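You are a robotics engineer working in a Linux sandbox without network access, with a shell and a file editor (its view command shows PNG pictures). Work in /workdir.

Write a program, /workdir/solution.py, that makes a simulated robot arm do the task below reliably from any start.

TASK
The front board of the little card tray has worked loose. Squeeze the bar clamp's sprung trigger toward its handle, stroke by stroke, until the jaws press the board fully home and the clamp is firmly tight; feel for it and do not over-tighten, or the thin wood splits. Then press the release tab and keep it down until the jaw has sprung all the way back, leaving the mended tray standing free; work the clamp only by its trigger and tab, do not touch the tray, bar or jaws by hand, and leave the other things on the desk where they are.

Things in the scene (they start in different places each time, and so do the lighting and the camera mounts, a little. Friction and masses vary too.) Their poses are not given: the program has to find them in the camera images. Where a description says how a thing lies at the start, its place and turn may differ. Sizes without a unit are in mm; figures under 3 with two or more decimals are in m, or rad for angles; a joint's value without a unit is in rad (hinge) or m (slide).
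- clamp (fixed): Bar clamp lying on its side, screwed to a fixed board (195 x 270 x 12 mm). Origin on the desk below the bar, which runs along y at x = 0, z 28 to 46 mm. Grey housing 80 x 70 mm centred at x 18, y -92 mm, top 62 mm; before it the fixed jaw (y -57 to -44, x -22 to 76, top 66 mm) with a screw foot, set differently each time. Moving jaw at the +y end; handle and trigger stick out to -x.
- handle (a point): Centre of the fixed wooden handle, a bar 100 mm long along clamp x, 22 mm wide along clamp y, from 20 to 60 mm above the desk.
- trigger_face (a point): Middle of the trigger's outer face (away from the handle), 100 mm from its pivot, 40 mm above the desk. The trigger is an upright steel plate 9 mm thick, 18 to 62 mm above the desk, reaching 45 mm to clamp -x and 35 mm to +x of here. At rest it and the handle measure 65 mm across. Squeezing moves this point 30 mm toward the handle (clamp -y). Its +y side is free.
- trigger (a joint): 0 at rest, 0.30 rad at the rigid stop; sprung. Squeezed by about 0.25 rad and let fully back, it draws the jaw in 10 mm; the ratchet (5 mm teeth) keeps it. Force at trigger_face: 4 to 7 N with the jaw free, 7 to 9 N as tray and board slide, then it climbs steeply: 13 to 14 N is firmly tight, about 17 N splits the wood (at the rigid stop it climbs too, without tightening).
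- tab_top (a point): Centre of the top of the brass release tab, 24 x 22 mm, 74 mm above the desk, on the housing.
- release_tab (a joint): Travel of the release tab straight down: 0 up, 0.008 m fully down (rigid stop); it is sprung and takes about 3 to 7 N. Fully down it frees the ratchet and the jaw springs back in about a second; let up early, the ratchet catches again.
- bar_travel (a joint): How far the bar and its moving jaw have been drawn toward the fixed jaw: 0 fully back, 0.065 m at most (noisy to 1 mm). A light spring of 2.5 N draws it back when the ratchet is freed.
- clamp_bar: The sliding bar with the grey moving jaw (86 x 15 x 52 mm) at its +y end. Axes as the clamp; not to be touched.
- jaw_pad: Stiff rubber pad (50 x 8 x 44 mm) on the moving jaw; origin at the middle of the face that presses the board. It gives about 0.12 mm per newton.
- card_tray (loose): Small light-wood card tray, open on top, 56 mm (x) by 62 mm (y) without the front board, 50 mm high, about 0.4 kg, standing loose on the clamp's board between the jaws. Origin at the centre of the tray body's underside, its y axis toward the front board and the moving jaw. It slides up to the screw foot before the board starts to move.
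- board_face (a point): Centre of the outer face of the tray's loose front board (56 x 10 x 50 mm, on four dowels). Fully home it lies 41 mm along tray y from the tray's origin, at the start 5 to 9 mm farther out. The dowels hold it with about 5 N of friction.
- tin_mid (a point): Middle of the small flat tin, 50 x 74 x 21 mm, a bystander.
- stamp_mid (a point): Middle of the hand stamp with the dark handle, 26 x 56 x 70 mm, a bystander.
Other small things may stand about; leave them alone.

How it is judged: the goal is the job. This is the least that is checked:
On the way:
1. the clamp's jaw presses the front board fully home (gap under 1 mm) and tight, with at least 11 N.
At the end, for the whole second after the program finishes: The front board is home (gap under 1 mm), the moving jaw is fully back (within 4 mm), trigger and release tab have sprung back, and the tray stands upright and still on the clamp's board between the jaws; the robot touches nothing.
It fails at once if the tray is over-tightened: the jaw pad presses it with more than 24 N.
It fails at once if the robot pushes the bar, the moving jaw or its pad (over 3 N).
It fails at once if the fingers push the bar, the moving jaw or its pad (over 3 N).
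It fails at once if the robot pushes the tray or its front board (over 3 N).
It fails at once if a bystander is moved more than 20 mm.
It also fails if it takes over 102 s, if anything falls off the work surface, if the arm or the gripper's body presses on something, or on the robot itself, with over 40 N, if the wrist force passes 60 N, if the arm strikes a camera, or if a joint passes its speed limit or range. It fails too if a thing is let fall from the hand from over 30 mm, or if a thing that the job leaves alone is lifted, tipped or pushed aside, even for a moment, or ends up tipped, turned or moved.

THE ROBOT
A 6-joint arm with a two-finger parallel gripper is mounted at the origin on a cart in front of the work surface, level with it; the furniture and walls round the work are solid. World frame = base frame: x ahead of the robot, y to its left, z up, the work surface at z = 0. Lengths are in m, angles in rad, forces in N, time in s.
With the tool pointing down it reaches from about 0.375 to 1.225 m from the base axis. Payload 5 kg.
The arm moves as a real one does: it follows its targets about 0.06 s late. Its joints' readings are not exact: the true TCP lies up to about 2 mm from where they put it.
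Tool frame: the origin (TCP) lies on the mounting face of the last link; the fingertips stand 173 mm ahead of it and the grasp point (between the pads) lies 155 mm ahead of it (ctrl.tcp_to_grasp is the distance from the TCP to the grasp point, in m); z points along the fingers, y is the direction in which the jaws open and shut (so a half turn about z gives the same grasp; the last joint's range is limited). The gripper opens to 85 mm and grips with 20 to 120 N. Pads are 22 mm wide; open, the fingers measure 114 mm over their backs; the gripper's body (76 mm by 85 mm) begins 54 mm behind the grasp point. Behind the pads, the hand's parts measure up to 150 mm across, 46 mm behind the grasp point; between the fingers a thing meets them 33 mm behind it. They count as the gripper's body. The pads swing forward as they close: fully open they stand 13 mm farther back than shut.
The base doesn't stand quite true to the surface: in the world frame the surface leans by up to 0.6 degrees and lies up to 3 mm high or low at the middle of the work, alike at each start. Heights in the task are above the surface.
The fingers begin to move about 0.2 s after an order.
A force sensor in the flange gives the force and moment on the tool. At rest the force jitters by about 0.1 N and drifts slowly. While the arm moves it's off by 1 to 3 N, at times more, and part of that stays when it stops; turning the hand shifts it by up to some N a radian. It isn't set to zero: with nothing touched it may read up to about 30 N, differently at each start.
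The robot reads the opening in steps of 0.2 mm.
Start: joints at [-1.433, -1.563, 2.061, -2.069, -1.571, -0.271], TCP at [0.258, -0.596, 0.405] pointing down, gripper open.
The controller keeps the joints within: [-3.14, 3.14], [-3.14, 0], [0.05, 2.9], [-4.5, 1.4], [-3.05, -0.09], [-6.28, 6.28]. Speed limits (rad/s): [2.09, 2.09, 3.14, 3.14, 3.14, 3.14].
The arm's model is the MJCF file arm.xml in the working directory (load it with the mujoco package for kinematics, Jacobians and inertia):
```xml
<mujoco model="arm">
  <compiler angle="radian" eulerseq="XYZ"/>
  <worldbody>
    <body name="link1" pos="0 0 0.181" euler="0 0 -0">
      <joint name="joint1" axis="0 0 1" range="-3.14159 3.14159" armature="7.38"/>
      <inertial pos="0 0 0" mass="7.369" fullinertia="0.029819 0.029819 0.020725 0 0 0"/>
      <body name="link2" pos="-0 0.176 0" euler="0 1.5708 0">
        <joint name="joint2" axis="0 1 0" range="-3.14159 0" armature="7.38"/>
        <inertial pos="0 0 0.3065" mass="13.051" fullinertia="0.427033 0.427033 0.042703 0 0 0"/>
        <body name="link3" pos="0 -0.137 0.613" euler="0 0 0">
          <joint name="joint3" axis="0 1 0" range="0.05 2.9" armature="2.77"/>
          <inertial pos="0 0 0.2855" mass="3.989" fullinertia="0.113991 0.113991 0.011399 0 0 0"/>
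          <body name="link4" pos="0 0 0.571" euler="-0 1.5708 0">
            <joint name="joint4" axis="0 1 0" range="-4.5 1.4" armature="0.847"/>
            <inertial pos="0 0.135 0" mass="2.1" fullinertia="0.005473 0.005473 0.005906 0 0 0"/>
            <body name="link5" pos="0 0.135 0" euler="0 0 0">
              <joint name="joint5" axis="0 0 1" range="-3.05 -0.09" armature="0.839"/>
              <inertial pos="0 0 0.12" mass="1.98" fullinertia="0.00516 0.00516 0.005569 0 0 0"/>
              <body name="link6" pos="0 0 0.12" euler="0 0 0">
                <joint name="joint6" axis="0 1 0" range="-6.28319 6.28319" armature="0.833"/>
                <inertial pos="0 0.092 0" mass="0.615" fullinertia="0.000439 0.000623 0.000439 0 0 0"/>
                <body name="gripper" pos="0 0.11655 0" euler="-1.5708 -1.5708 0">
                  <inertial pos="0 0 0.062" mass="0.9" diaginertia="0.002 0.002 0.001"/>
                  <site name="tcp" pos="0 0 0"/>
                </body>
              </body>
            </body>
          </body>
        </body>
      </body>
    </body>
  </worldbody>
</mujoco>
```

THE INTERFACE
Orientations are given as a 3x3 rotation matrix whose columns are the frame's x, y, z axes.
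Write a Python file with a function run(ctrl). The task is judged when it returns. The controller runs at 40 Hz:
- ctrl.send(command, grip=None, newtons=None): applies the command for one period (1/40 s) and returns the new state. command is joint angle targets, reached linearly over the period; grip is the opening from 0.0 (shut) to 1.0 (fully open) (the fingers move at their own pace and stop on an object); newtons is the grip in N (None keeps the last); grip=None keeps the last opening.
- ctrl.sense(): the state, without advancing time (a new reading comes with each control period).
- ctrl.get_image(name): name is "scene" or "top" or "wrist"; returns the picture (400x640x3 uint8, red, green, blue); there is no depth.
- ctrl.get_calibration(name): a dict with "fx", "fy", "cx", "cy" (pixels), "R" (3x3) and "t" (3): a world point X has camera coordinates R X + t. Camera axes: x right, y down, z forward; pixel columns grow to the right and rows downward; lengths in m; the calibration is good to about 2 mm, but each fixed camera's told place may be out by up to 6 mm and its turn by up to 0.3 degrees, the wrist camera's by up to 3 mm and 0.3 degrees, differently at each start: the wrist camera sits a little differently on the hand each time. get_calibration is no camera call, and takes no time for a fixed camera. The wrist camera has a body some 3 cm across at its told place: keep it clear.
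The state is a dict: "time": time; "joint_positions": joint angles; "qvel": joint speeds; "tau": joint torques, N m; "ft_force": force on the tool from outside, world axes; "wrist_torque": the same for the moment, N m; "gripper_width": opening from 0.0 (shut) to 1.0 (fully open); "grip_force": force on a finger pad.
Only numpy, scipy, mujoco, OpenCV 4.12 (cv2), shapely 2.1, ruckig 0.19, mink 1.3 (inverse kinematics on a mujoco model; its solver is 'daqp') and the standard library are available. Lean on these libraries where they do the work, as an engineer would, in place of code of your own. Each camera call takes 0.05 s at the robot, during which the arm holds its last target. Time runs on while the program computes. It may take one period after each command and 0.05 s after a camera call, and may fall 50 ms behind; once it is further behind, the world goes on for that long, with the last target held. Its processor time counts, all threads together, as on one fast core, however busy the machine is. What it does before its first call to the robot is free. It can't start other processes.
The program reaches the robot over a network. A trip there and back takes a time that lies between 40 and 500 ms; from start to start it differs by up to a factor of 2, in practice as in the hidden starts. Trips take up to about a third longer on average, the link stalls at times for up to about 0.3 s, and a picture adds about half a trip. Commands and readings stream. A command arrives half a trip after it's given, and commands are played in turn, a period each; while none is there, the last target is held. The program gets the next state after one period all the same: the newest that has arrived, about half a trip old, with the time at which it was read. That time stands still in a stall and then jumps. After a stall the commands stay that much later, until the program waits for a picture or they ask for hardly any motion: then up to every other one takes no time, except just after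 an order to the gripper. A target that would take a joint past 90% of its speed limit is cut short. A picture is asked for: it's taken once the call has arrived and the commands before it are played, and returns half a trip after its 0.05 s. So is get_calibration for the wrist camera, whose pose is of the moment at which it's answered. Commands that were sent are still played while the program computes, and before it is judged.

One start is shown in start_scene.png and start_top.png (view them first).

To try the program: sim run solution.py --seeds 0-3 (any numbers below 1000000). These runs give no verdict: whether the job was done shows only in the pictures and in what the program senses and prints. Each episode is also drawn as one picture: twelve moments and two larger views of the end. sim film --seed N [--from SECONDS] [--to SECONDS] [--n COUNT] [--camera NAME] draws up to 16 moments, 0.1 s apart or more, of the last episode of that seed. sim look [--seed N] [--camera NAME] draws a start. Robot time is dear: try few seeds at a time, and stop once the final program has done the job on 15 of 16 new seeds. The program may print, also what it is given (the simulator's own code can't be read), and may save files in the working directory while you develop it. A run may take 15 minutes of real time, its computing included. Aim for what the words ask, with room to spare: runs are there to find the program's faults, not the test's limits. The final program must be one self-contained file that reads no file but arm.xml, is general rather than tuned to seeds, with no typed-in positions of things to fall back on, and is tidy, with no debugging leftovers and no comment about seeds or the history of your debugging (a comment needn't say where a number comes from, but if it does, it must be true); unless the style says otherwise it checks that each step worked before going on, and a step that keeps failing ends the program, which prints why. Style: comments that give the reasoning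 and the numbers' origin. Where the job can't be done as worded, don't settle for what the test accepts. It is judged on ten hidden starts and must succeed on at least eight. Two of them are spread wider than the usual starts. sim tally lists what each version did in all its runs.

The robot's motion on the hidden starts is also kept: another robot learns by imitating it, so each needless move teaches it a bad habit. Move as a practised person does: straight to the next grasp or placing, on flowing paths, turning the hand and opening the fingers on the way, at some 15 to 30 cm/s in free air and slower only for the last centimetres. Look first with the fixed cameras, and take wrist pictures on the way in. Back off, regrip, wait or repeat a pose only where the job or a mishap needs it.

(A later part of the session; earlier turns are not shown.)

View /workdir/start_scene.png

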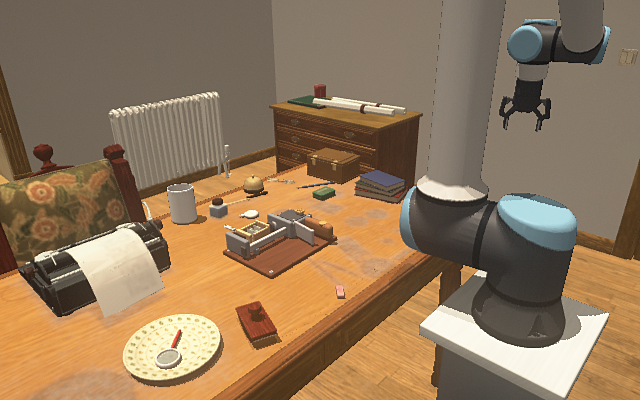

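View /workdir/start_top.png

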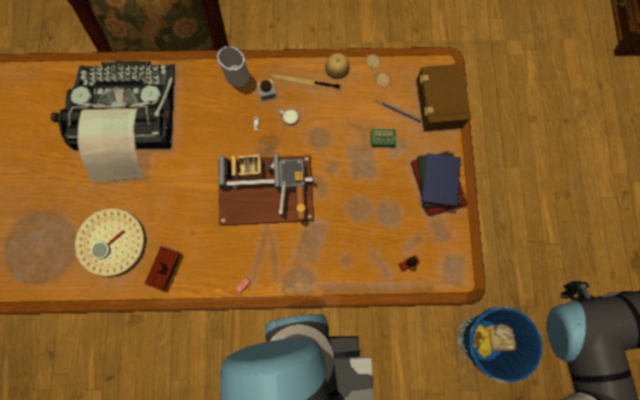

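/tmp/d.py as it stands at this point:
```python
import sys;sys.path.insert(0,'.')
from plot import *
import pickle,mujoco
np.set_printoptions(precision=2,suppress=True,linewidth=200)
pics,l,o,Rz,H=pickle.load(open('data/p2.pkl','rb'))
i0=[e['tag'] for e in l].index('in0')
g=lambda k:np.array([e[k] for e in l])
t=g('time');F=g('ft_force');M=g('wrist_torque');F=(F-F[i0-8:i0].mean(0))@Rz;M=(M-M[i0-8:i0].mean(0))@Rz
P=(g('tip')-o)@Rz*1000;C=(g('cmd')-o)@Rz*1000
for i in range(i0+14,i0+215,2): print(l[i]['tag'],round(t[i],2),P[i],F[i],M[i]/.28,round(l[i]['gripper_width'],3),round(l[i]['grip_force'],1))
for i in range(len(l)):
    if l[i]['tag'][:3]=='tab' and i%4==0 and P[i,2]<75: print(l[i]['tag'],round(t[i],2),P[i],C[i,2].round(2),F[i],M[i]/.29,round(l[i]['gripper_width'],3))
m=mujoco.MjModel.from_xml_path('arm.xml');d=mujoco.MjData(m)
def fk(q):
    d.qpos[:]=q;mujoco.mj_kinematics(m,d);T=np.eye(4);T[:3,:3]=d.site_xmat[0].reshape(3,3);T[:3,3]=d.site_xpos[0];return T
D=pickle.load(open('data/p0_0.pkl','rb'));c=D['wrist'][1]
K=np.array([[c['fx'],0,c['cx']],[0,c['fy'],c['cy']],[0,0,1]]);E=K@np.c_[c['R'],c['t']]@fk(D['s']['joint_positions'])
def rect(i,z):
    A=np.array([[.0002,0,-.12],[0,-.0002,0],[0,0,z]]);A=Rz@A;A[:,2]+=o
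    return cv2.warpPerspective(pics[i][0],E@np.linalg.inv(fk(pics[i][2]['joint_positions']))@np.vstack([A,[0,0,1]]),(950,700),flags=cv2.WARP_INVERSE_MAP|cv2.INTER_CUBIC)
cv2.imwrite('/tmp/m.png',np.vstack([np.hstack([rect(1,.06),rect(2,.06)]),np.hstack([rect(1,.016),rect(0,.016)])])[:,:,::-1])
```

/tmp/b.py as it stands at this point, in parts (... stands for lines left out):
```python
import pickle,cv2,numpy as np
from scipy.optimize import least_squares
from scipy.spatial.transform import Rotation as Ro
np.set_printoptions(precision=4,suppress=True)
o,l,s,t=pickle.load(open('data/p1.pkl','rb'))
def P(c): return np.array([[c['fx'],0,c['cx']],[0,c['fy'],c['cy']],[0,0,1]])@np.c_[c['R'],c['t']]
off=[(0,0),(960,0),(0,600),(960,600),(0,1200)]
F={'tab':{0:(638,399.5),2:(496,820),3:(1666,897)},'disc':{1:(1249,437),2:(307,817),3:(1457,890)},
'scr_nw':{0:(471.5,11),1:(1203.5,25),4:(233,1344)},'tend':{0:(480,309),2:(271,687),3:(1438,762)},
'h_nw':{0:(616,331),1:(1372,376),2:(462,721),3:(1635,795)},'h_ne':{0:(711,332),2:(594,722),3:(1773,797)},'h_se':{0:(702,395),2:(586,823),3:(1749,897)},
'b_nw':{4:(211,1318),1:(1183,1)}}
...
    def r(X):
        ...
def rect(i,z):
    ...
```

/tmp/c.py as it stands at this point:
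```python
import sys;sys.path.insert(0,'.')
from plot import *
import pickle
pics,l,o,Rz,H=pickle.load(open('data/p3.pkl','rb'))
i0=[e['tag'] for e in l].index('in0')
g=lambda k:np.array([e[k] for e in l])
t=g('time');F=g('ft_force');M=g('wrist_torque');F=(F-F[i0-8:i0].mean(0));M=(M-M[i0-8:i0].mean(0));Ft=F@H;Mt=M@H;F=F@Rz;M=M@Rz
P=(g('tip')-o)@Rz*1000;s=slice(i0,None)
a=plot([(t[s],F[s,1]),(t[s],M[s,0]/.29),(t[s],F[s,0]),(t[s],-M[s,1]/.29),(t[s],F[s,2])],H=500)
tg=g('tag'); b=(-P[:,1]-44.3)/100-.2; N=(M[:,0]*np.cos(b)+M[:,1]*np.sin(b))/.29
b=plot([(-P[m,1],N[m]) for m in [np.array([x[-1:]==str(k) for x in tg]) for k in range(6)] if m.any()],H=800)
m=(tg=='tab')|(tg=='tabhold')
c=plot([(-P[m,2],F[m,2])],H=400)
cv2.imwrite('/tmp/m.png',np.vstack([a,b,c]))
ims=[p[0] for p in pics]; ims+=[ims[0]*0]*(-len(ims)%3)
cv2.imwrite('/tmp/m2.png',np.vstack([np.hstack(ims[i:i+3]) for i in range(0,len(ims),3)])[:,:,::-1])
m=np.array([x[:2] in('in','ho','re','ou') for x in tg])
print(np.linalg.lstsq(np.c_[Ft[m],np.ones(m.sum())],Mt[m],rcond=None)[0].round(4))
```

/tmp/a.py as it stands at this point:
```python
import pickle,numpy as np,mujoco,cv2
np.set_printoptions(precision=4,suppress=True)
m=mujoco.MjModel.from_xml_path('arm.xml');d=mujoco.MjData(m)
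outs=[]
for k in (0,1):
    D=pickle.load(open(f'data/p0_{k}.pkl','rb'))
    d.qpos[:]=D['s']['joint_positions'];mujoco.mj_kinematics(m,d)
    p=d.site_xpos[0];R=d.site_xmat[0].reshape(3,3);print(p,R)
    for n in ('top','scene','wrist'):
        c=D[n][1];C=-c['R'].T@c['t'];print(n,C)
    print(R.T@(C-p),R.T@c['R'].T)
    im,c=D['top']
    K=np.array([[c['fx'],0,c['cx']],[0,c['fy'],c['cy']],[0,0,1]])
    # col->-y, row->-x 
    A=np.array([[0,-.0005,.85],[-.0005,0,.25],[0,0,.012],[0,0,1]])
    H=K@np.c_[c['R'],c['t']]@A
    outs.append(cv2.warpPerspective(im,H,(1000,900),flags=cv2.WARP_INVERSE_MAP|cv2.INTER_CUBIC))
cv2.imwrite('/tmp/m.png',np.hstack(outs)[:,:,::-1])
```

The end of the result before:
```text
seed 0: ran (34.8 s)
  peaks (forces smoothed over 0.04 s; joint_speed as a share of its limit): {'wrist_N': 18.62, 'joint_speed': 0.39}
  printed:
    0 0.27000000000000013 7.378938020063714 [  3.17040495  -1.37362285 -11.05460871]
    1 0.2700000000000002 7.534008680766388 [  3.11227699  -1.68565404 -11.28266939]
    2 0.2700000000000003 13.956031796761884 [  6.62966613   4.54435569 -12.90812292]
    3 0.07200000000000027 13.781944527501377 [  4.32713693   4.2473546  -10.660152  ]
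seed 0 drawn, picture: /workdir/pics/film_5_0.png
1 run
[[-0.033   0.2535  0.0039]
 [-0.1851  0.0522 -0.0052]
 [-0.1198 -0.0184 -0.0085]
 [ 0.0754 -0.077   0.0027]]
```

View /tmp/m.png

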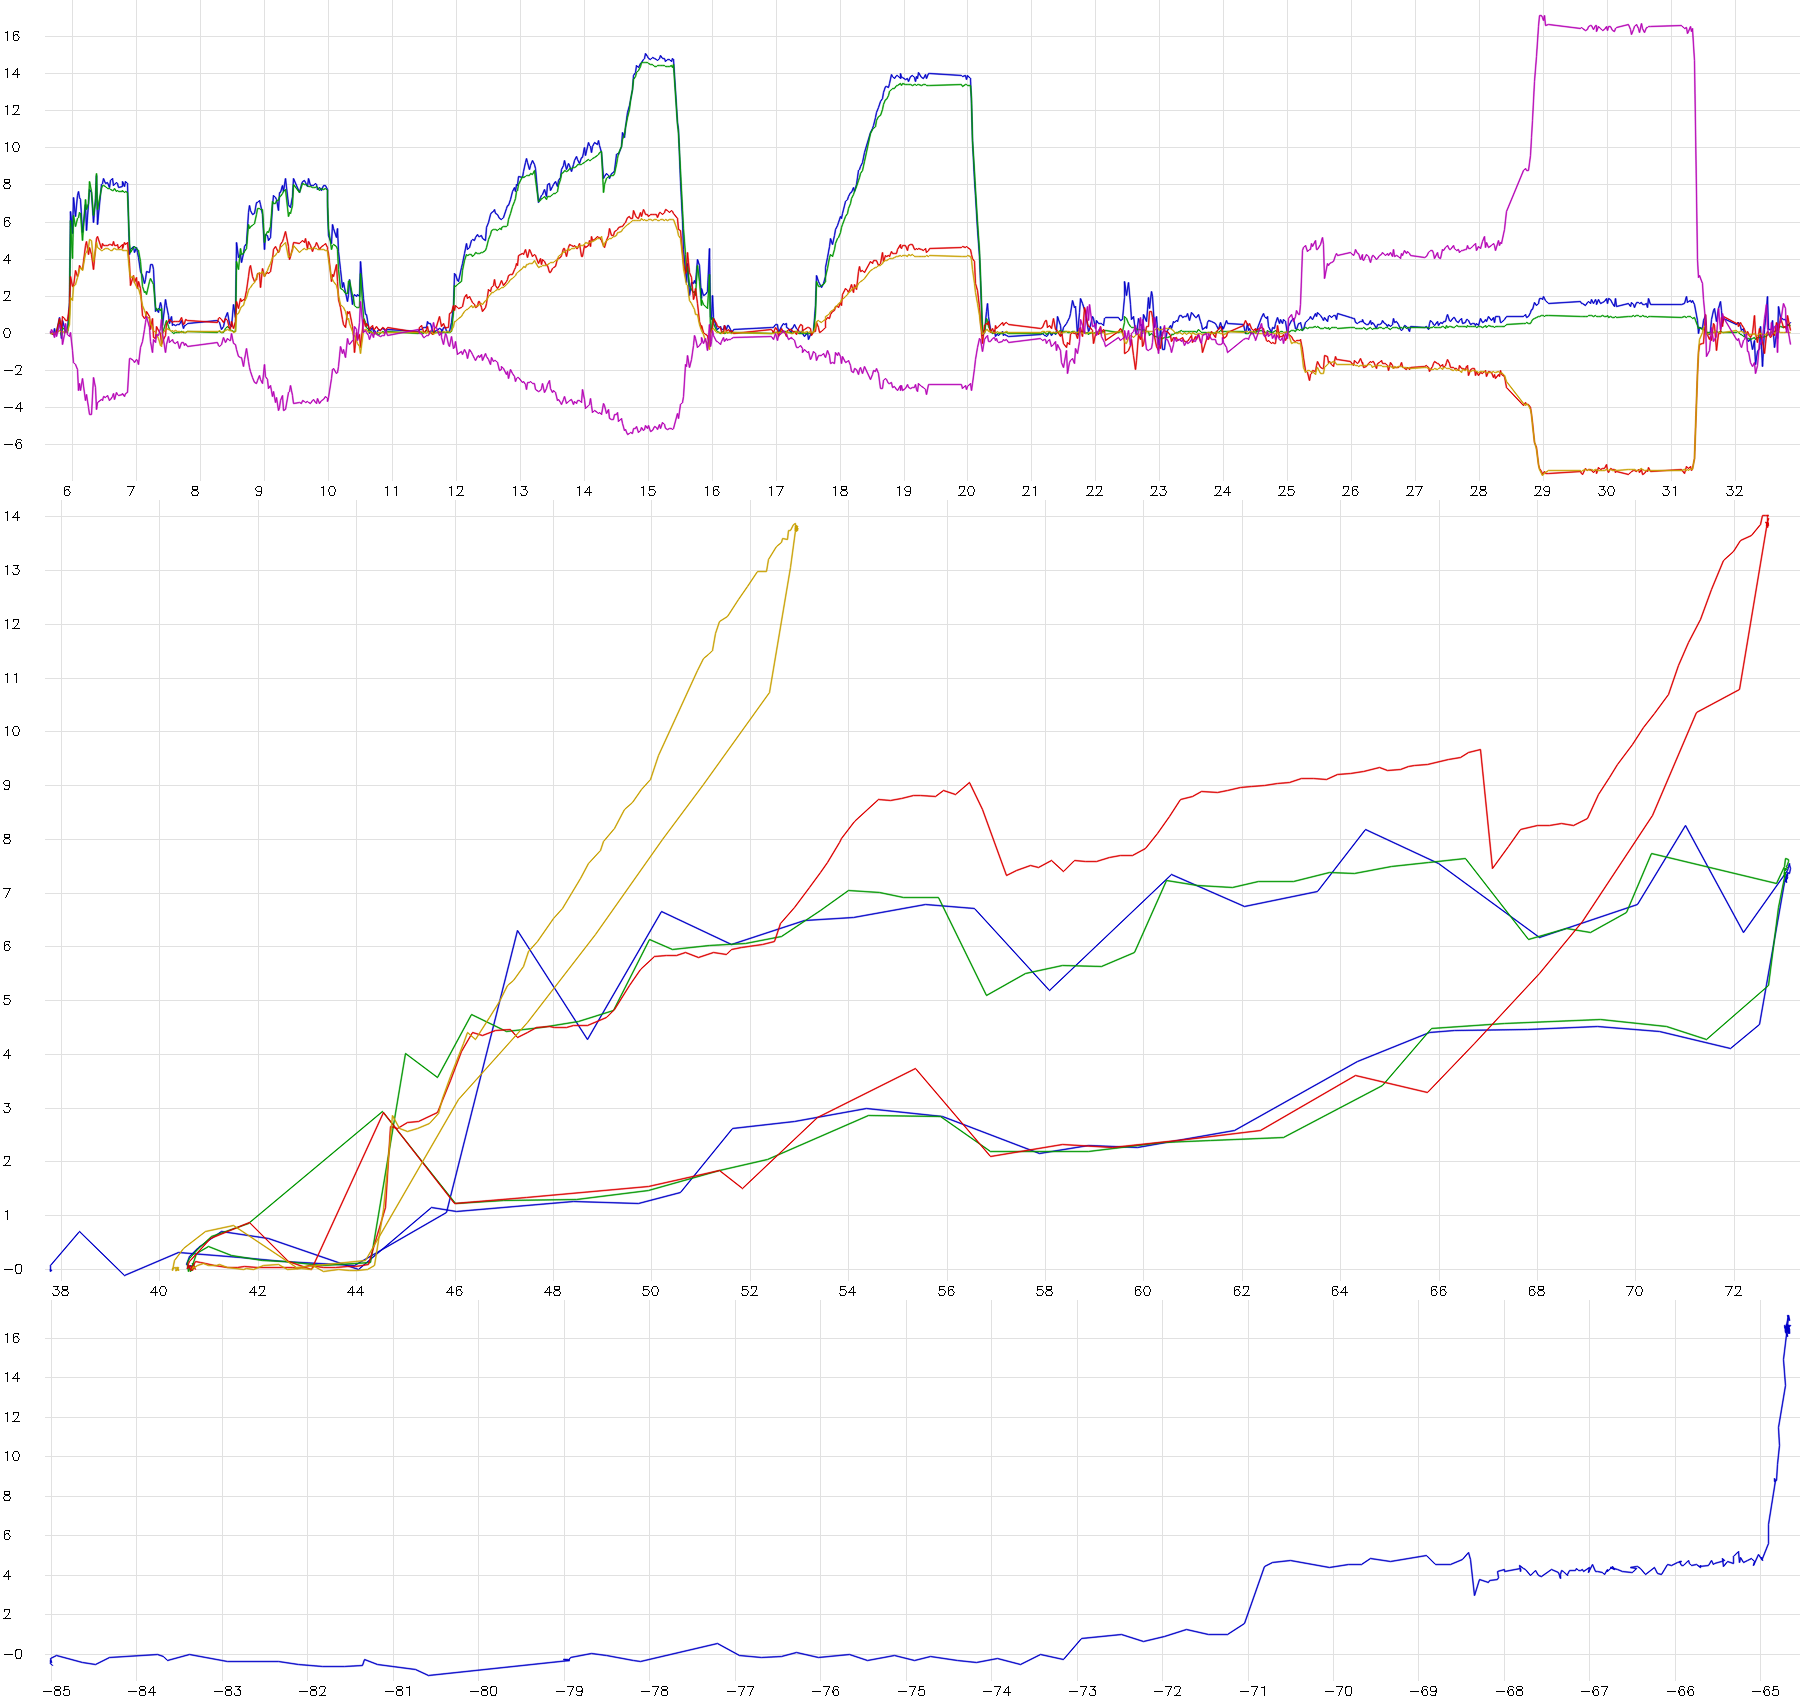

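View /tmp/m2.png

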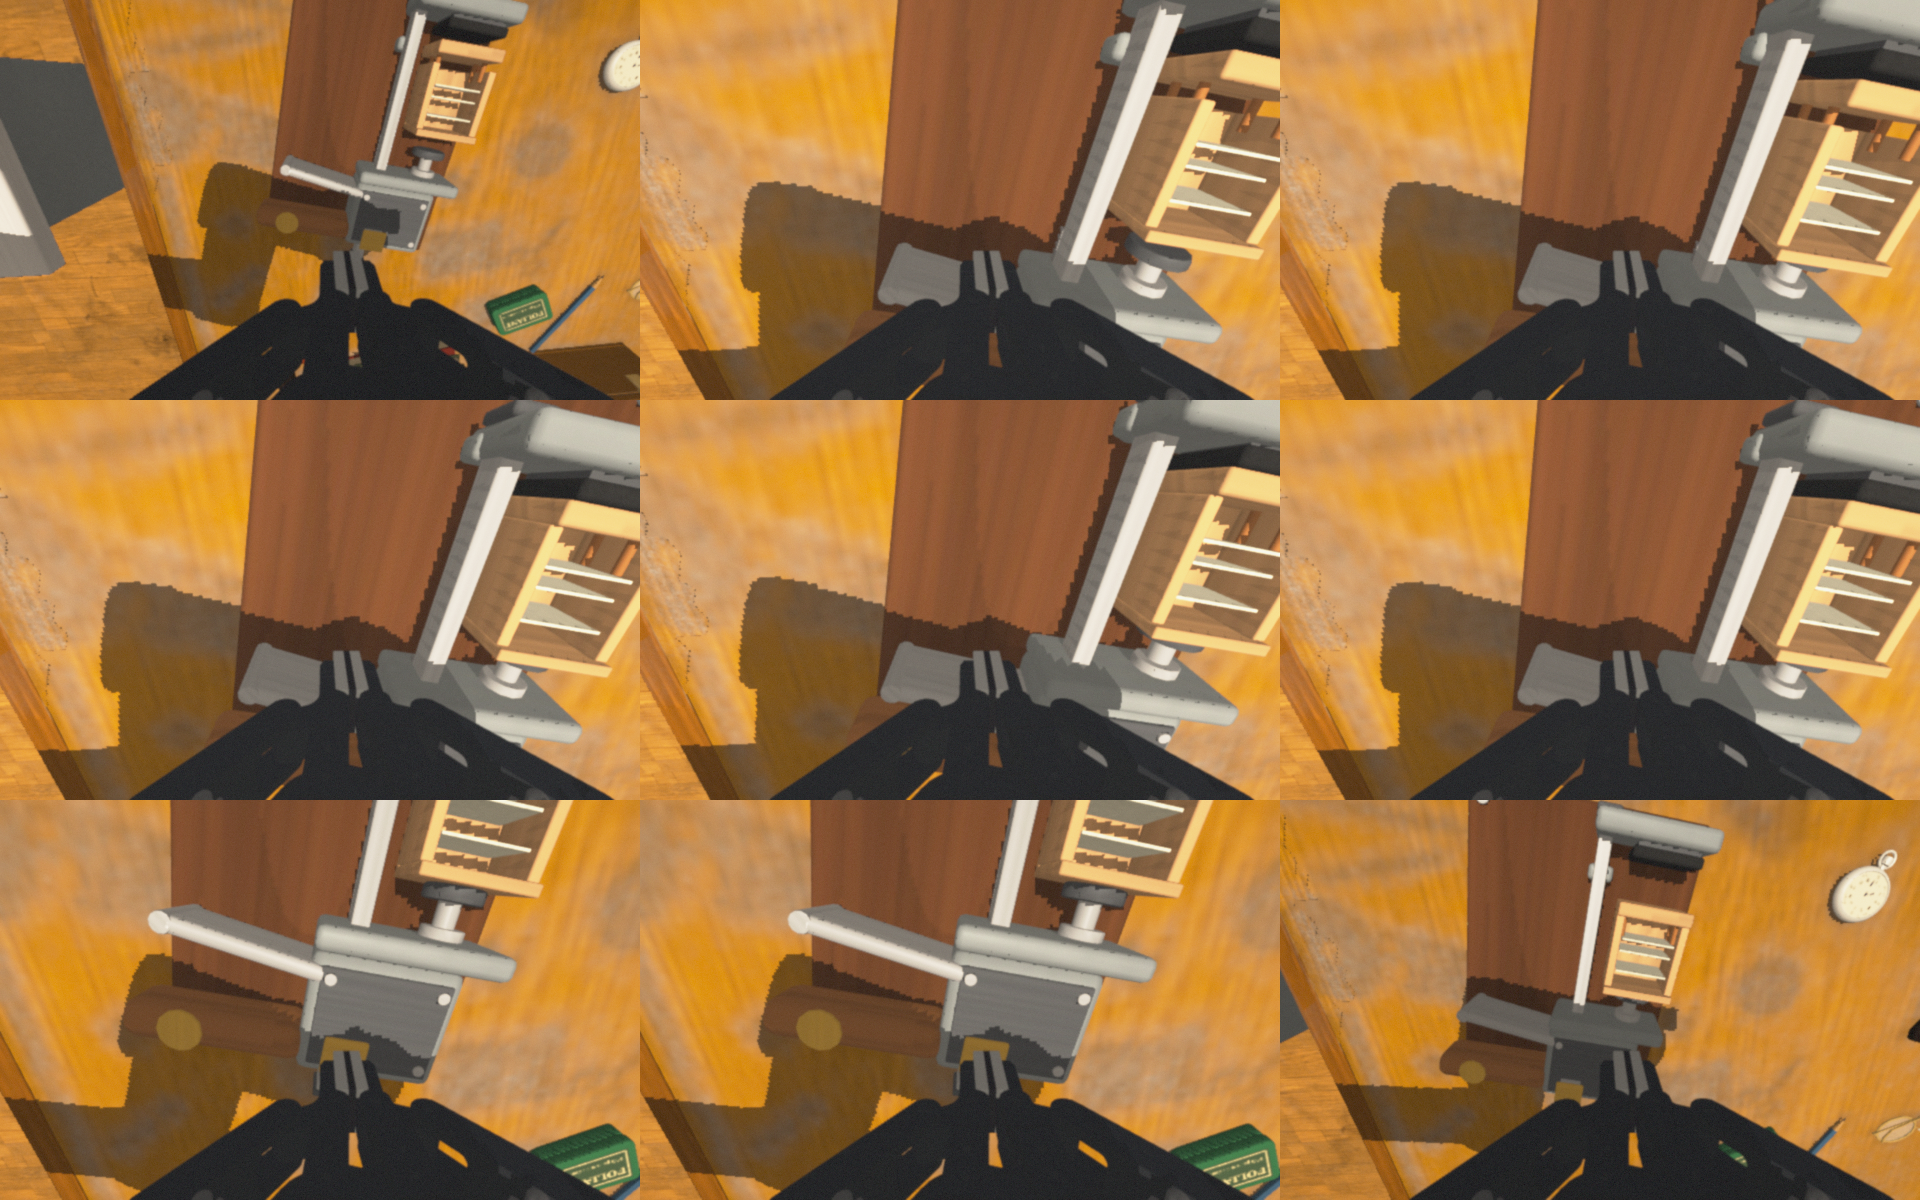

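```bash
cd /workdir; cat > solution.py <<'E'
"""Press the card tray's front board home with the bar clamp, then release the clamp.

The gripper's weakest grip (20 N) is more than the trigger force that splits the wood (17 N),
so the trigger is never gripped: the shut fingers push it toward the handle, and the wrist
sensor tells how hard. The same fingers then press the release tab.

Readings arrive up to about a second after the command that caused them, too late to stop on a
threshold. So wherever force can build up, the command may run only as far ahead of the newest
reading as is safe even if the steep rise begins right there.

Units are m, rad, N and s. Numbers marked "task" are from the task's text; those marked
"measured" are from wrist pictures and force records of this clamp.
"""
from collections import deque
from itertools import product

import cv2
import mink
import mujoco
import numpy as np
from ruckig import InputParameter, OutputParameter, Result, Ruckig
from scipy.interpolate import BSpline
from scipy.spatial.transform import Rotation

MM = 1e-3
DT = 1 / 40
UP = np.array([0.0, 0.0, 1.0])

# ---- The hand ----
TIP_LENGTH = 0.173      # TCP to fingertips (task)
MOMENT_ARM = 0.285      # wrist moment per newton of side force at the fingertips (measured)
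# The fingers push with their 22 mm side, across the direction in which they can give way.
# The hand is turned a little past the squeezed trigger and leans tip first, so that one and
# the same corner touches throughout a stroke and both lever arms stay constant.
HAND_TURN = 0.18
HAND_LEAN = 0.06
FINGER_CORNER = np.array([-7, -11, 0]) * MM    # from the fingertips' middle: half the shut pads

# ---- The clamp, in its own frame ----
PIVOT = np.array([44, -78, 0]) * MM            # of the trigger (measured)
TRIGGER_REST = -0.15                           # the plate's turn from clamp -x (measured)
TRIGGER_FACE = np.array([-100, 4.5, 0]) * MM   # from the pivot, along and across the plate (task)
LEVER = -TRIGGER_FACE[0]
PUSH_HEIGHT = 40 * MM                          # mid-height of the plate (task)
TAB_TOP = np.array([4.4, -112, 74]) * MM       # x and y measured, z task
FOOT_TOP = np.array([38, 0, 50]) * MM          # top line of the screw foot's rim (measured)
PAD_BACK_Y = 85 * MM                           # the pad's face, jaw fully back (measured)
TRAY_LENGTH = 72 * MM                          # body and front board when home (task)
MOVING_JAW = np.array([[-11, 96, 14], [75, 111, 66]]) * MM     # size task, place measured
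# From here the wrist camera looks straight down on the foot, the fingers hide nothing of
# the housing, and the hand is on its way in to the trigger.
LOOK_POINT = np.array([-55, -120, 165]) * MM

# ---- The mechanism; "squeeze" is the finger's travel from the trigger's rest ----
FREE_PLAY = 1.4 * MM        # squeeze before the bar moves (measured)
JAW_PER_SQUEEZE = 0.476     # a 5 mm tooth clicks every 10.5 mm of squeeze (measured)
JAW_PER_STROKE = 10 * MM    # two teeth (task)
FULL_SQUEEZE = 25.5 * MM    # second click at 22.7 mm (measured), rigid stop at 30 mm (task)
LET_BACK = -2.5 * MM        # just clear of the trigger, so that it springs fully back
ENTRY = -10 * MM            # where the fingers come down: twice the cameras' likely error
MAX_STROKES = 8             # the bar's 65 mm take seven
# Trigger force with the jaw free and the pawl riding a tooth (measured). What is felt beyond
# it comes from the pad. For 1.5 mm after a click the pawl's 1.35 N is missing, and the pad
# then presses up to 2.8 N harder than reckoned.
IDLE_FORCE, IDLE_SLOPE = 5.7, 0.084 / MM
# Reckoned pad force: with the pawl's share it lands midway between 11 N (tight) and 24 N
# (split), and in mid-stroke it is the task's 13 to 14 N at the trigger.
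PAD_AIM, PAD_TIGHT = 16.2, 15.4
# Pad and linkage together give 0.2 mm/N (measured); reckoning with less cannot overshoot.
PAD_GIVE = 0.16 * MM

# ---- Speeds ----
AIR_SPEED = 0.28
SQUEEZE_SPEED = 0.05
LET_BACK_SPEED = 0.06       # the spring still keeps the trigger on the finger (measured)
TOUCH_SPEED = 0.025


class Failure(Exception):
    """A step did not work, and the program cannot go on."""


def turn(angle):
    return Rotation.from_euler("z", angle).as_matrix()


class Frame:
    """A frame standing on the desk."""

    def __init__(self, origin, yaw):
        self.origin, self.yaw, self.axes = np.asarray(origin, float), yaw, turn(yaw)

    def to_world(self, points):
        return np.asarray(points) @ self.axes.T + self.origin

    def to_local(self, points):
        return (np.asarray(points) - self.origin) @ self.axes


# ------------------------------------------------------------------ seeing

class Picture:
    """A picture reduced to greyness, which tells steel from wood and brass in light or shade."""

    def __init__(self, image, calibration):
        rgb = cv2.GaussianBlur(image.astype(np.float32), (0, 0), 0.6)
        ratio = rgb.min(axis=2) / (rgb.max(axis=2) + 1)
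        # Weakest over strongest channel: about 0.9 on the clamp, under 0.6 on wood (measured).
        self.grey = np.clip((ratio - 0.5) / 0.35, 0, 1)
        c = calibration
        intrinsics = np.array([[c["fx"], 0, c["cx"]], [0, c["fy"], c["cy"]], [0, 0, 1]])
        self.projection = intrinsics @ np.column_stack([c["R"], c["t"]])
        self.centre = -c["R"].T @ c["t"]

    def plan(self, frame, xs, ys, height):
        """Greyness on a level, evenly spaced grid in `frame`: rows along y, columns along x."""
        to_world = np.zeros((4, 3))
        to_world[:3, 0] = frame.axes[:, 0] * (xs[1] - xs[0])
        to_world[:3, 1] = frame.axes[:, 1] * (ys[1] - ys[0])
        to_world[:, 2] = [*frame.to_world([xs[0], ys[0], height]), 1]
        return cv2.warpPerspective(self.grey, self.projection @ to_world, (len(xs), len(ys)),
                                   flags=cv2.INTER_LINEAR | cv2.WARP_INVERSE_MAP)


def box(low, high):
    return np.array(list(product(*zip(low, high)))) * MM


# The clamp's parts as (corners, greyness), in drawing order. Sizes are the task's, less about
# 1 mm where the edges are rounded; places that the task leaves open are measured.
CLAMP_PARTS = [
    (box((-4.5, -158, 28), (4.5, 100, 46)), 1),                               # bar
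    (box((-143, -4.5, 18), (-65, 4.5, 61)) @ turn(TRIGGER_REST).T + PIVOT, 1),  # trigger
    (box((-21, -126, 12), (57, -57, 60)), 1),                                 # housing
    (box((-21, -57, 12), (75, -44, 64)), 1),                                  # fixed jaw
    (box(*MOVING_JAW / MM), 1),
    (box((13, 85, 15), (63, 96, 59)), 1),                                     # pad
    (box((-7.6, -123, 70), (16.4, -101, 74)), 0),                             # brass tab
]
PLAN_HEIGHT = 60 * MM       # most of the clamp's top lies near this level


def draw_clamp(eye, xs, ys):
    """What Picture.plan should show of the clamp from `eye`, a point in the clamp's frame."""
    fine, cell = 4, xs[1] - xs[0]       # drawn finer and shrunk, for soft edges
    canvas = np.zeros((len(ys) * fine, len(xs) * fine), np.float32)
    for corners, grey in CLAMP_PARTS:
        flat = eye + (corners - eye) * ((PLAN_HEIGHT - eye[2]) / (corners[:, 2:] - eye[2]))
        pixels = ((flat[:, :2] - [xs[0], ys[0]]) / cell + 0.5) * fine - 0.5
        cv2.fillConvexPoly(canvas, cv2.convexHull(np.round(pixels).astype(np.int32)), grey)
    return cv2.resize(canvas, (len(xs), len(ys)), interpolation=cv2.INTER_AREA)


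def search_clamp(picture, guess, turns, reach, window, cell):
    """Best match of the clamp's outline within `reach` of `guess`, turned by one of `turns`."""
    xs, ys = (np.arange(low, high, cell) for low, high in window)
    margin = round(reach / cell)
    wide_xs, wide_ys = (v[0] + cell * np.arange(-margin, len(v) + margin) for v in (xs, ys))
    outline = draw_clamp(UP * picture.centre[2], xs, ys)
    matches = []
    for angle in turns:
        frame = Frame(guess.origin, guess.yaw + angle)
        plan = picture.plan(frame, wide_xs, wide_ys, PLAN_HEIGHT)
        _, score, _, at = cv2.minMaxLoc(cv2.matchTemplate(plan, outline, cv2.TM_CCOEFF_NORMED))
        origin = frame.to_world([*(np.array(at) - margin) * cell, 0])
        matches.append((score, Frame(origin, frame.yaw)))
    return max(matches, key=lambda match: match[0])[1]


def refine_clamp(picture, frame, window, cell):
    """Align the outline, drawn in the camera's perspective. Returns frame and correlation."""
    xs, ys = (np.arange(low, high, cell) for low, high in window)
    corner = np.array([xs[0], ys[0], 0])
    for blur in (7, 3):
        outline = draw_clamp(frame.to_local(picture.centre), xs, ys)
        try:
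            score, warp = cv2.findTransformECC(
                outline, picture.plan(frame, xs, ys, PLAN_HEIGHT), np.eye(2, 3, dtype=np.float32),
                cv2.MOTION_EUCLIDEAN, (cv2.TERM_CRITERIA_COUNT | cv2.TERM_CRITERIA_EPS, 25, 1e-4),
                None, blur)
        except cv2.error:       # no convergence: this is not the clamp
            return frame, 0.0
        angle = float(np.arctan2(warp[1, 0], warp[0, 0]))
        shift = corner + [*warp[:, 2] * cell, 0] - turn(angle) @ corner
        frame = Frame(frame.to_world(shift), frame.yaw + angle)
    return frame, score


def clamp_from_top(picture):
    """The clamp to about 1 cm, at any turn, anywhere on the desk ahead of the robot."""
    window = np.array([[-115, 85], [-150, 125]]) * MM       # the clamp's board
    mid_reach = Frame([0.7, 0, 0], 0.0)
    frame = search_clamp(picture, mid_reach, np.radians(np.arange(-180, 180, 6)), 0.4, window,
                         5 * MM)
    return refine_clamp(picture, frame, window, 2 * MM)


def clamp_from_wrist(picture, guess):
    """The clamp to about 3 mm, from the part of it that shows at LOOK_POINT."""
    window = np.array([[-110, 80], [-140, 10]]) * MM
    frame = search_clamp(picture, guess, (-0.05, 0, 0.05), 30 * MM, window, 2 * MM)
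    return refine_clamp(picture, frame, window, 1 * MM)


def travel_to_home(picture, clamp):
    """Jaw travel that brings the board home, from the screw foot's place; None if unclear."""
    xs = FOOT_TOP[0] + np.arange(-12, 13) * MM
    ys = np.arange(-48, 15, 0.25) * MM
    plan = picture.plan(clamp, xs, ys, FOOT_TOP[2])
    # Grey runs unbroken from the fixed jaw along the screw to the foot's face; then comes wood.
    along_screw = np.sort(plan, axis=1)[:, -5:].mean(axis=1)
    end = int(np.argmax(along_screw < 0.55))
    # The foot, 6 mm thick, fills the strip's width, as the screw does not.
    if end < 24 or plan[end - 16:end - 6].mean() < 0.7:
        return None
    return PAD_BACK_Y - ys[end] - TRAY_LENGTH


def jaw_shift(before, after, clamp):
    """How far the jaw has been drawn in between two pictures from the same fixed camera."""
    step, low, high = 0.5 * MM, -10 * MM, 70 * MM
    (x0, y0, _), (x1, y1, top) = MOVING_JAW
    xs = np.arange(x0 - 10 * MM, x1, step)
    # The patch takes in the jaw's top and outer face, with wood on both sides.
    ys = np.arange(y0 - 15 * MM, y1 + 25 * MM, step)
    long_ys = ys[0] - high + step * np.arange(len(ys) + round((high - low) / step))
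    scores = cv2.matchTemplate(after.plan(clamp, xs, long_ys, top),
                               before.plan(clamp, xs, ys, top), cv2.TM_CCOEFF_NORMED)
    return high - step * int(np.argmax(scores))


# ------------------------------------------------------------------ moving

class Profile:
    """Jerk-limited motion of one coordinate toward a goal that may change every period."""

    def __init__(self, position, acceleration, velocity=0.0):
        self.generator, self.input, self.output = Ruckig(1, DT), InputParameter(1), OutputParameter(1)
        self.input.current_position = [position]
        self.input.current_velocity = [velocity]
        self.input.max_acceleration = [acceleration]
        self.input.max_jerk = [acceleration / 0.08]
        self.position, self.arrived = position, False

    def advance(self, goal, speed, end_speed=0.0):
        self.input.target_position = [goal]
        self.input.target_velocity = [end_speed]
        self.input.max_velocity = [speed]
        self.arrived = self.generator.update(self.input, self.output) == Result.Finished
        self.output.pass_to_input(self.input)
        self.position = self.output.new_position[0]
        return self.position


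class Arm:
    """Streams fingertip positions, with the hand pointing down, turned by yaw and leaning."""

    def __init__(self, ctrl):
        self.model = mujoco.MjModel.from_xml_path("arm.xml")
        self.data = mujoco.MjData(self.model)
        self.solver = mink.Configuration(self.model)
        self.task = mink.FrameTask("tcp", "site", position_cost=1.0, orientation_cost=1.0)
        self.ctrl = ctrl
        self.read(ctrl.sense())
        self.solver.update(self.state["joint_positions"])
        self.target = self.tip
        self.attitude = np.array([np.arctan2(self.axes[1, 0], self.axes[0, 0]), 0.0])
        self.lags = []
        # The wrist camera's mount, asked for once: each such call costs a trip.
        self.lens = ctrl.get_calibration("wrist")
        self.mount_axes = self.lens["R"] @ self.axes
        self.mount_shift = self.lens["R"] @ self.tip + self.lens["t"]

    def read(self, state):
        self.state = state
        self.data.qpos[:] = state["joint_positions"]
        mujoco.mj_kinematics(self.model, self.data)
        self.axes = self.data.site("tcp").xmat.reshape(3, 3).copy()
        self.tip = self.data.site("tcp").xpos + TIP_LENGTH * self.axes[:, 2]

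    def step(self, target):
        """One period toward `target`, fingers shut."""
        yaw, lean = self.attitude
        axes = Rotation.from_euler("ZXY", [yaw, np.pi, -lean]).as_matrix()
        self.task.set_target(mink.SE3.from_rotation_and_translation(
            mink.SO3.from_matrix(axes), target - TIP_LENGTH * axes[:, 2]))
        for _ in range(2):
            move = mink.solve_ik(self.solver, [self.task], 1.0, "daqp", damping=1e-9)
            self.solver.integrate_inplace(move, 1.0)
        self.read(self.ctrl.send(self.solver.q, grip=0.0))
        speed = np.linalg.norm(target - self.target) / DT
        if speed > 0.95 * AIR_SPEED:
            self.lags.append(np.linalg.norm(target - self.tip) / speed)
        self.target = target

    @property
    def lag(self):
        """Time from a command to the reading that shows it, as seen while cruising."""
        return float(np.percentile(self.lags, 80))

    def hold(self, seconds):
        for _ in range(round(seconds / DT)):
            self.step(self.target)

    def glide(self, points, attitude=None, speed=AIR_SPEED, end_speed=0.0):
        """Flow to the last of `points`, rounding off the others and turning on the way."""
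        points = np.array([self.target, *points])
        degree = min(2, len(points) - 1)
        knots = np.r_[[0] * degree, np.linspace(0, 1, len(points) - degree + 1), [1] * degree]
        curve, grid = BSpline(knots, points, degree), np.linspace(0, 1, 400)
        lengths = np.r_[0, np.cumsum(np.linalg.norm(np.diff(curve(grid), axis=0), axis=1))]
        first = self.attitude
        last = first if attitude is None else np.asarray(attitude)
        along = Profile(0.0, acceleration=0.7)
        while not along.arrived:
            done = min(along.advance(lengths[-1], speed, end_speed), lengths[-1])
            self.attitude = first + (last - first) * done / lengths[-1]
            self.step(curve(np.interp(done, lengths, grid)))

    def picture(self, camera):
        image = self.ctrl.get_image(camera)
        self.read(self.ctrl.sense())
        if camera != "wrist":
            return Picture(image, self.ctrl.get_calibration(camera))
        axes = self.mount_axes @ self.axes.T
        return Picture(image, {**self.lens, "R": axes, "t": self.mount_shift - axes @ self.tip})


# ------------------------------------------------------------------ the trigger

class Trigger:
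    """The finger's arc about the pivot, and what the readings along it say about the pad.

    The readings may be most of a stroke behind the commands, so they keep their own count.
    Places on the arc are reckoned from where the camera puts the trigger's rest.
    """

    def __init__(self, clamp, moment_zero, home):
        self.clamp, self.moment_zero = clamp, moment_zero
        self.rest, self.rest_doubt = 0.0, np.inf    # where the finger really meets the trigger
        # Jaw travel known to be safe. The board stands out by 5 mm or more (task), and from
        # 2 mm short of home there are still 7 mm to go before the wood splits.
        self.safe_travel = max(4 * MM, (home or 0) - 2 * MM)
        self.stroke, self.returning, self.touching = 0, False, False
        self.place = self.extreme = ENTRY
        self.time, self.force = None, 0.0
        self.recent = deque(maxlen=3)
        self.record = []                            # (jaw travel, pad force)

    def point(self, place):
        """Where the fingertips' middle is when their corner is at `place` on the arc."""
        contact = PIVOT + turn(TRIGGER_REST + place / LEVER) @ TRIGGER_FACE + PUSH_HEIGHT * UP
        return self.clamp.to_world(contact - turn(HAND_TURN) @ FINGER_CORNER)

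    def travel_at(self, stroke, place):
        return stroke * JAW_PER_STROKE + (place - self.rest - FREE_PLAY) * JAW_PER_SQUEEZE

    def safe_place(self, stroke):
        return (self.safe_travel - self.travel_at(stroke, 0.0)) / JAW_PER_SQUEEZE

    def feel(self, arm):
        if arm.state["time"] == self.time:
            return
        self.time, previous = arm.state["time"], self.place
        x, y, _ = self.clamp.to_local(arm.tip) + turn(HAND_TURN) @ FINGER_CORNER - PIVOT
        bearing = np.arctan2(-y, -x)
        self.place = LEVER * (bearing + np.arctan2(TRIGGER_FACE[1], LEVER) - TRIGGER_REST)
        # Motion upsets the moment several times less than the force (measured). Its part about
        # the line to the pivot gives the force along the arc, leaving out friction on the plate.
        inward = turn(self.clamp.yaw + bearing)[:, 0]
        self.force = (arm.state["wrist_torque"] - self.moment_zero) @ inward / MOMENT_ARM

        if self.returning:
            self.extreme = min(self.extreme, self.place)
            if self.place > self.extreme + 0.5 * MM:
                self.stroke, self.returning, self.touching = self.stroke + 1, False, False
                self.recent.clear()
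            return
        self.extreme = max(self.extreme, self.place)
        if self.extreme - self.rest > FULL_SQUEEZE - 0.7 * MM or self.place < self.extreme - 3 * MM:
            # Friction turns round with the finger, so from here on the force says nothing.
            self.returning = self.place < self.extreme - 3 * MM
            return

        if not self.touching and self.force > 1.2:      # the spring alone takes 2.6 N (measured)
            self.touching = True
            if self.place - previous < self.rest_doubt:
                self.rest_doubt = self.place - previous
                # Should readings have been lost here, the camera decides within the gap.
                self.rest = float(np.clip(self.rest, previous, self.place - 0.2 * MM))
        squeeze = self.place - self.rest
        if self.touching and squeeze > FREE_PLAY + 1 * MM:
            pad = (self.force - IDLE_FORCE - IDLE_SLOPE * squeeze) / JAW_PER_SQUEEZE
            travel = self.travel_at(self.stroke, self.place)
            self.recent.append(pad)
            self.record.append((travel, pad))
            # The largest of three readings, so that a click's dip does not pass for slack.
            if len(self.recent) == self.recent.maxlen:
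                room = (PAD_AIM - max(0.0, *self.recent)) * PAD_GIVE
                self.safe_travel = max(self.safe_travel, travel + room)

    def loaded(self):
        return len(self.recent) == self.recent.maxlen and min(self.recent) > PAD_TIGHT

    def rose_gradually(self):
        """The pad takes 1 mm for its last 5 N; the rigid stop takes the whole rise in less."""
        travel, pad = np.array(self.record).T
        return pad[travel < travel[-1] - 1 * MM][-3:].max() > PAD_TIGHT / 2.5


def tighten(arm, trigger):
    """Work the trigger until the clamp is tight; the finger stays on it. Returns its motion."""
    arm.glide([trigger.point(ENTRY) + UP * height for height in (0.10, 0.02, 0.0)])
    finger = Profile(ENTRY, acceleration=0.5)

    def move(goal, speed):
        arm.step(trigger.point(finger.advance(goal, speed)))
        trigger.feel(arm)

    for stroke in range(MAX_STROKES):
        deadline = arm.state["time"] + 15
        while not (trigger.stroke == stroke and trigger.loaded()):
            end, safe = trigger.rest + FULL_SQUEEZE, trigger.safe_place(stroke)
            if finger.position > end - 0.05 * MM:
                break
            if trigger.rest_doubt == np.inf:
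                if trigger.place > -ENTRY:
                    raise Failure("the fingers did not meet the trigger")
                # Until the trigger is felt, allow for its being 4 mm nearer than it looked.
                safe = min(safe, end) - 4 * MM
                safe = max(safe, trigger.place + 3 * MM)
            if arm.state["time"] > deadline:
                raise Failure(f"the trigger is stuck at {trigger.force:.1f} N")
            # Spreading the safe lead over the lag keeps the finger from moving in fits.
            lead = safe - (trigger.place if trigger.stroke == stroke else LET_BACK)
            top_speed = TOUCH_SPEED if trigger.rest_doubt == np.inf else SQUEEZE_SPEED
            move(min(end, safe), np.clip(lead / arm.lag, 1.5 * MM, top_speed))
        else:
            if trigger.rose_gradually():
                return finger
        while True:
            move(trigger.rest + LET_BACK, LET_BACK_SPEED)
            if finger.arrived:
                break
    raise Failure(f"the clamp is not tight after {MAX_STROKES} strokes")


def leave_trigger(arm, trigger, finger):
    """Let the trigger back, then rise clear of it and swing over to just above the tab."""
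    while True:
        arm.step(trigger.point(finger.advance(trigger.rest + LET_BACK, LET_BACK_SPEED)))
        if finger.arrived:
            break
    tab = trigger.clamp.to_world(TAB_TOP)
    arm.glide([arm.target + 0.02 * UP, arm.target + 0.065 * UP, tab + 0.03 * UP, tab + 0.012 * UP],
              speed=0.18, end_speed=TOUCH_SPEED)


# ------------------------------------------------------------------ the tab

def press_tab(arm, clamp):
    """Push the tab down onto its stop, which is stiff: 20 N per mm commanded (measured)."""
    tab = clamp.to_world(TAB_TOP)
    height = Profile(arm.target[2], acceleration=0.5, velocity=-TOUCH_SPEED)
    free = deque([arm.state["ft_force"][2]], maxlen=12)     # the sensor's zero wanders
    last_free, time, force = tab[2] + 6 * MM, None, 0.0
    while force < 11:       # well over the tab's 3 to 7 N (task): it is on its stop
        if arm.state["time"] != time:
            time = arm.state["time"]
            force = arm.state["ft_force"][2] - np.median(free)
            if arm.tip[2] > tab[2] + 6 * MM:
                free.append(arm.state["ft_force"][2])
                force = 0.0
            elif force < 2.2 and arm.tip[2] > last_free - 3.5 * MM:
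                last_free = arm.tip[2]
                free.append(arm.state["ft_force"][2])
        if arm.tip[2] < tab[2] - 16 * MM:
            raise Failure("the release tab's stop was not felt")
        # Heights are good to 6 mm, so the stop lies below tab - 2 mm in any case. The tab's
        # first 2.2 mm are too light to feel (measured), which leaves 5.8 mm of its 8; but lead
        # by no more than 2.5 mm, in case the touch goes unfelt. Then creep.
        creep = arm.tip[2] - 0.45 * MM - max(force, 0) * 0.025 * MM
        goal = min(tab[2] - 1 * MM, creep, max(last_free - 5.6 * MM, arm.tip[2] - 2.5 * MM))
        speed = np.clip((arm.tip[2] - goal) / arm.lag, 1 * MM, TOUCH_SPEED)
        arm.step(np.array([*tab[:2], height.advance(min(goal, height.position), speed)]))


def release(arm, clamp, jaw_back):
    """Hold the tab down until the scene camera shows the jaw fully back, then lift off."""
    press_tab(arm, clamp)
    for _ in range(4):
        arm.hold(1.0)       # the jaw takes about a second (task)
        shift = jaw_shift(jaw_back, arm.picture("scene"), clamp)
        if shift < 2.5 * MM:        # half a tooth
            break
    arm.glide([arm.target + 0.07 * UP], speed=0.2)
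    if shift >= 2.5 * MM:
        raise Failure(f"the jaw is still drawn in by {shift / MM:.0f} mm with the tab held down")
    print(f"released: jaw back to {shift / MM:.1f} mm")


# ------------------------------------------------------------------ the job

def locate(what, find):
    """Call `find` until it matches the clamp's outline well, three times at most."""
    for _ in range(3):
        clamp, score = find()
        if score > 0.6:
            return clamp
    raise Failure(f"the {what} camera does not show the clamp (match {score:.2f})")


def go_to_look(arm, clamp):
    """Straight to LOOK_POINT, turning the wrist the short way and shutting the fingers."""
    goal = clamp.to_world(LOOK_POINT)
    swing = np.arctan2(goal[1], goal[0]) - np.arctan2(arm.target[1], arm.target[0])
    carried = arm.attitude[0] + swing       # the yaw that the base's swing alone would give
    yaw = clamp.yaw + np.pi / 2 + HAND_TURN
    arm.glide([goal], attitude=(carried + (yaw - carried + np.pi) % (2 * np.pi) - np.pi, HAND_LEAN))
    arm.hold(0.05)
    if arm.state["gripper_width"] > 0.05:
        raise Failure("the fingers did not shut")


def mend_tray(arm):
    jaw_back = arm.picture("scene")
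    rough = locate("top", lambda: clamp_from_top(arm.picture("top")))
    go_to_look(arm, rough)
    views = []

    def look_closely():
        views.append(arm.picture("wrist"))
        return clamp_from_wrist(views[-1], rough)

    clamp = locate("wrist", look_closely)
    home = travel_to_home(views[-1], clamp)
    # The hand keeps its attitude from here on, so this zero of the moment holds.
    trigger = Trigger(clamp, arm.state["wrist_torque"], home)

    finger = tighten(arm, trigger)
    drawn = jaw_shift(jaw_back, arm.picture("scene"), clamp)
    trigger.feel(arm)
    print(f"tight in stroke {trigger.stroke + 1}: {trigger.force:.1f} N at the trigger, "
          f"about {trigger.record[-1][1]:.0f} N at the pad; jaw drawn in {drawn / MM:.1f} mm "
          f"(by count {trigger.record[-1][0] / MM:.1f}), board home at "
          + ("an unseen place" if home is None else f"{home / MM:.1f} mm"))

    leave_trigger(arm, trigger, finger)
    release(arm, clamp, jaw_back)
    if home is not None and drawn < home - 2 * MM:
        raise Failure("the clamp went tight before the board was home")


def run(ctrl):
    cv2.setNumThreads(1)
    try:
        mend_tray(Arm(ctrl))
    except Failure as failure:
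        print(f"stopped: {failure}")
    else:
        print("done: the board is home and the clamp is open")
E
cat > /tmp/v.py <<'E'
import sys;sys.path.insert(0,'.')
from solution import *
import pickle,time
np.set_printoptions(precision=4,suppress=True)
D=pickle.load(open('data/p0_0.pkl','rb'))
outs=[]
def show(p,f,w,cell=.001):
    xs,ys=(np.arange(a,b,cell) for a,b in w)
    g=p.plan(f,xs,ys,PLAN_HEIGHT);d=draw_clamp(f.to_local(p.centre),xs,ys)
    return (np.dstack([g,g,d*.6+g*.4])*255).astype(np.uint8)[::-1]
for i in range(1,9):
    p=Picture(cv2.imread(f'pics/look_{i}.png')[:,:,::-1],D['top'][1]);t=time.process_time()
    f,s=clamp_from_top(p);print(f.origin,f.yaw,s,time.process_time()-t)
    outs.append(show(p,f,[[-.13,.11],[-.17,.14]]))
    if i==1:f0=f
o,l,s,t=pickle.load(open('data/p1.pkl','rb'))
w=[]
for i in (0,2,3):
    p=Picture(o[i][0],o[i][1]);t=time.process_time();f,s=clamp_from_wrist(p,f0);print(f.origin,f.yaw,s,time.process_time()-t,travel_to_home(p,f))
    w.append(show(p,f,[[-.12,.0933],[-.17,.03]],1/3000)[:600,:640])
pics,l,o,Rz,H=pickle.load(open('data/p3.pkl','rb'));print(o)
print([round(jaw_shift(Picture(*D['scene']),Picture(p[1],D['scene'][1]),f)*1000,1) for p in pics])
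cv2.imwrite('/tmp/m.png',np.vstack([np.hstack([x[:300,:240] for x in outs]),np.hstack(w)]))
E
python /tmp/v.py
```

View /tmp/m.png

```text
[0.55 0.29 0.  ] -3.141592653589793 0.0 0.05083501999999984
[ 0.5018 -0.5261  0.    ] -2.722713633111154 0.0 0.053736030000000046
[ 1.1219 -0.0256  0.    ] -2.722713633111154 0.0 0.04919076000000011
[0.5742 0.2884 0.    ] -3.036872898470133 0.0 0.050399239999999956
[0.4773 0.2542 0.    ] -2.9321531433504737 0.0 0.05885273000000013
[ 1.2216 -0.0969  0.    ] -2.5132741228718345 0.0 0.053814190000000206
[ 1.1377 -0.0733  0.    ] -2.722713633111154 0.0 0.04987810000000015
[0.6908 0.3111 0.    ] -2.303834612632515 0.0 0.050236590000000136
[0.5815 0.3185 0.    ] -3.191592653589793 0.0 0.005675859999999977 None
[0.5815 0.3185 0.    ] -3.191592653589793 0.0 0.005627219999999822 None
[0.5815 0.3185 0.    ] -3.191592653589793 0.0 0.005247339999999934 None
[ 0.5985  0.0134 -0.002 ]
[0.0, -10.0, 37.5, 37.5, 37.5, 37.5, 0.0, 0.0, 0.0]
```

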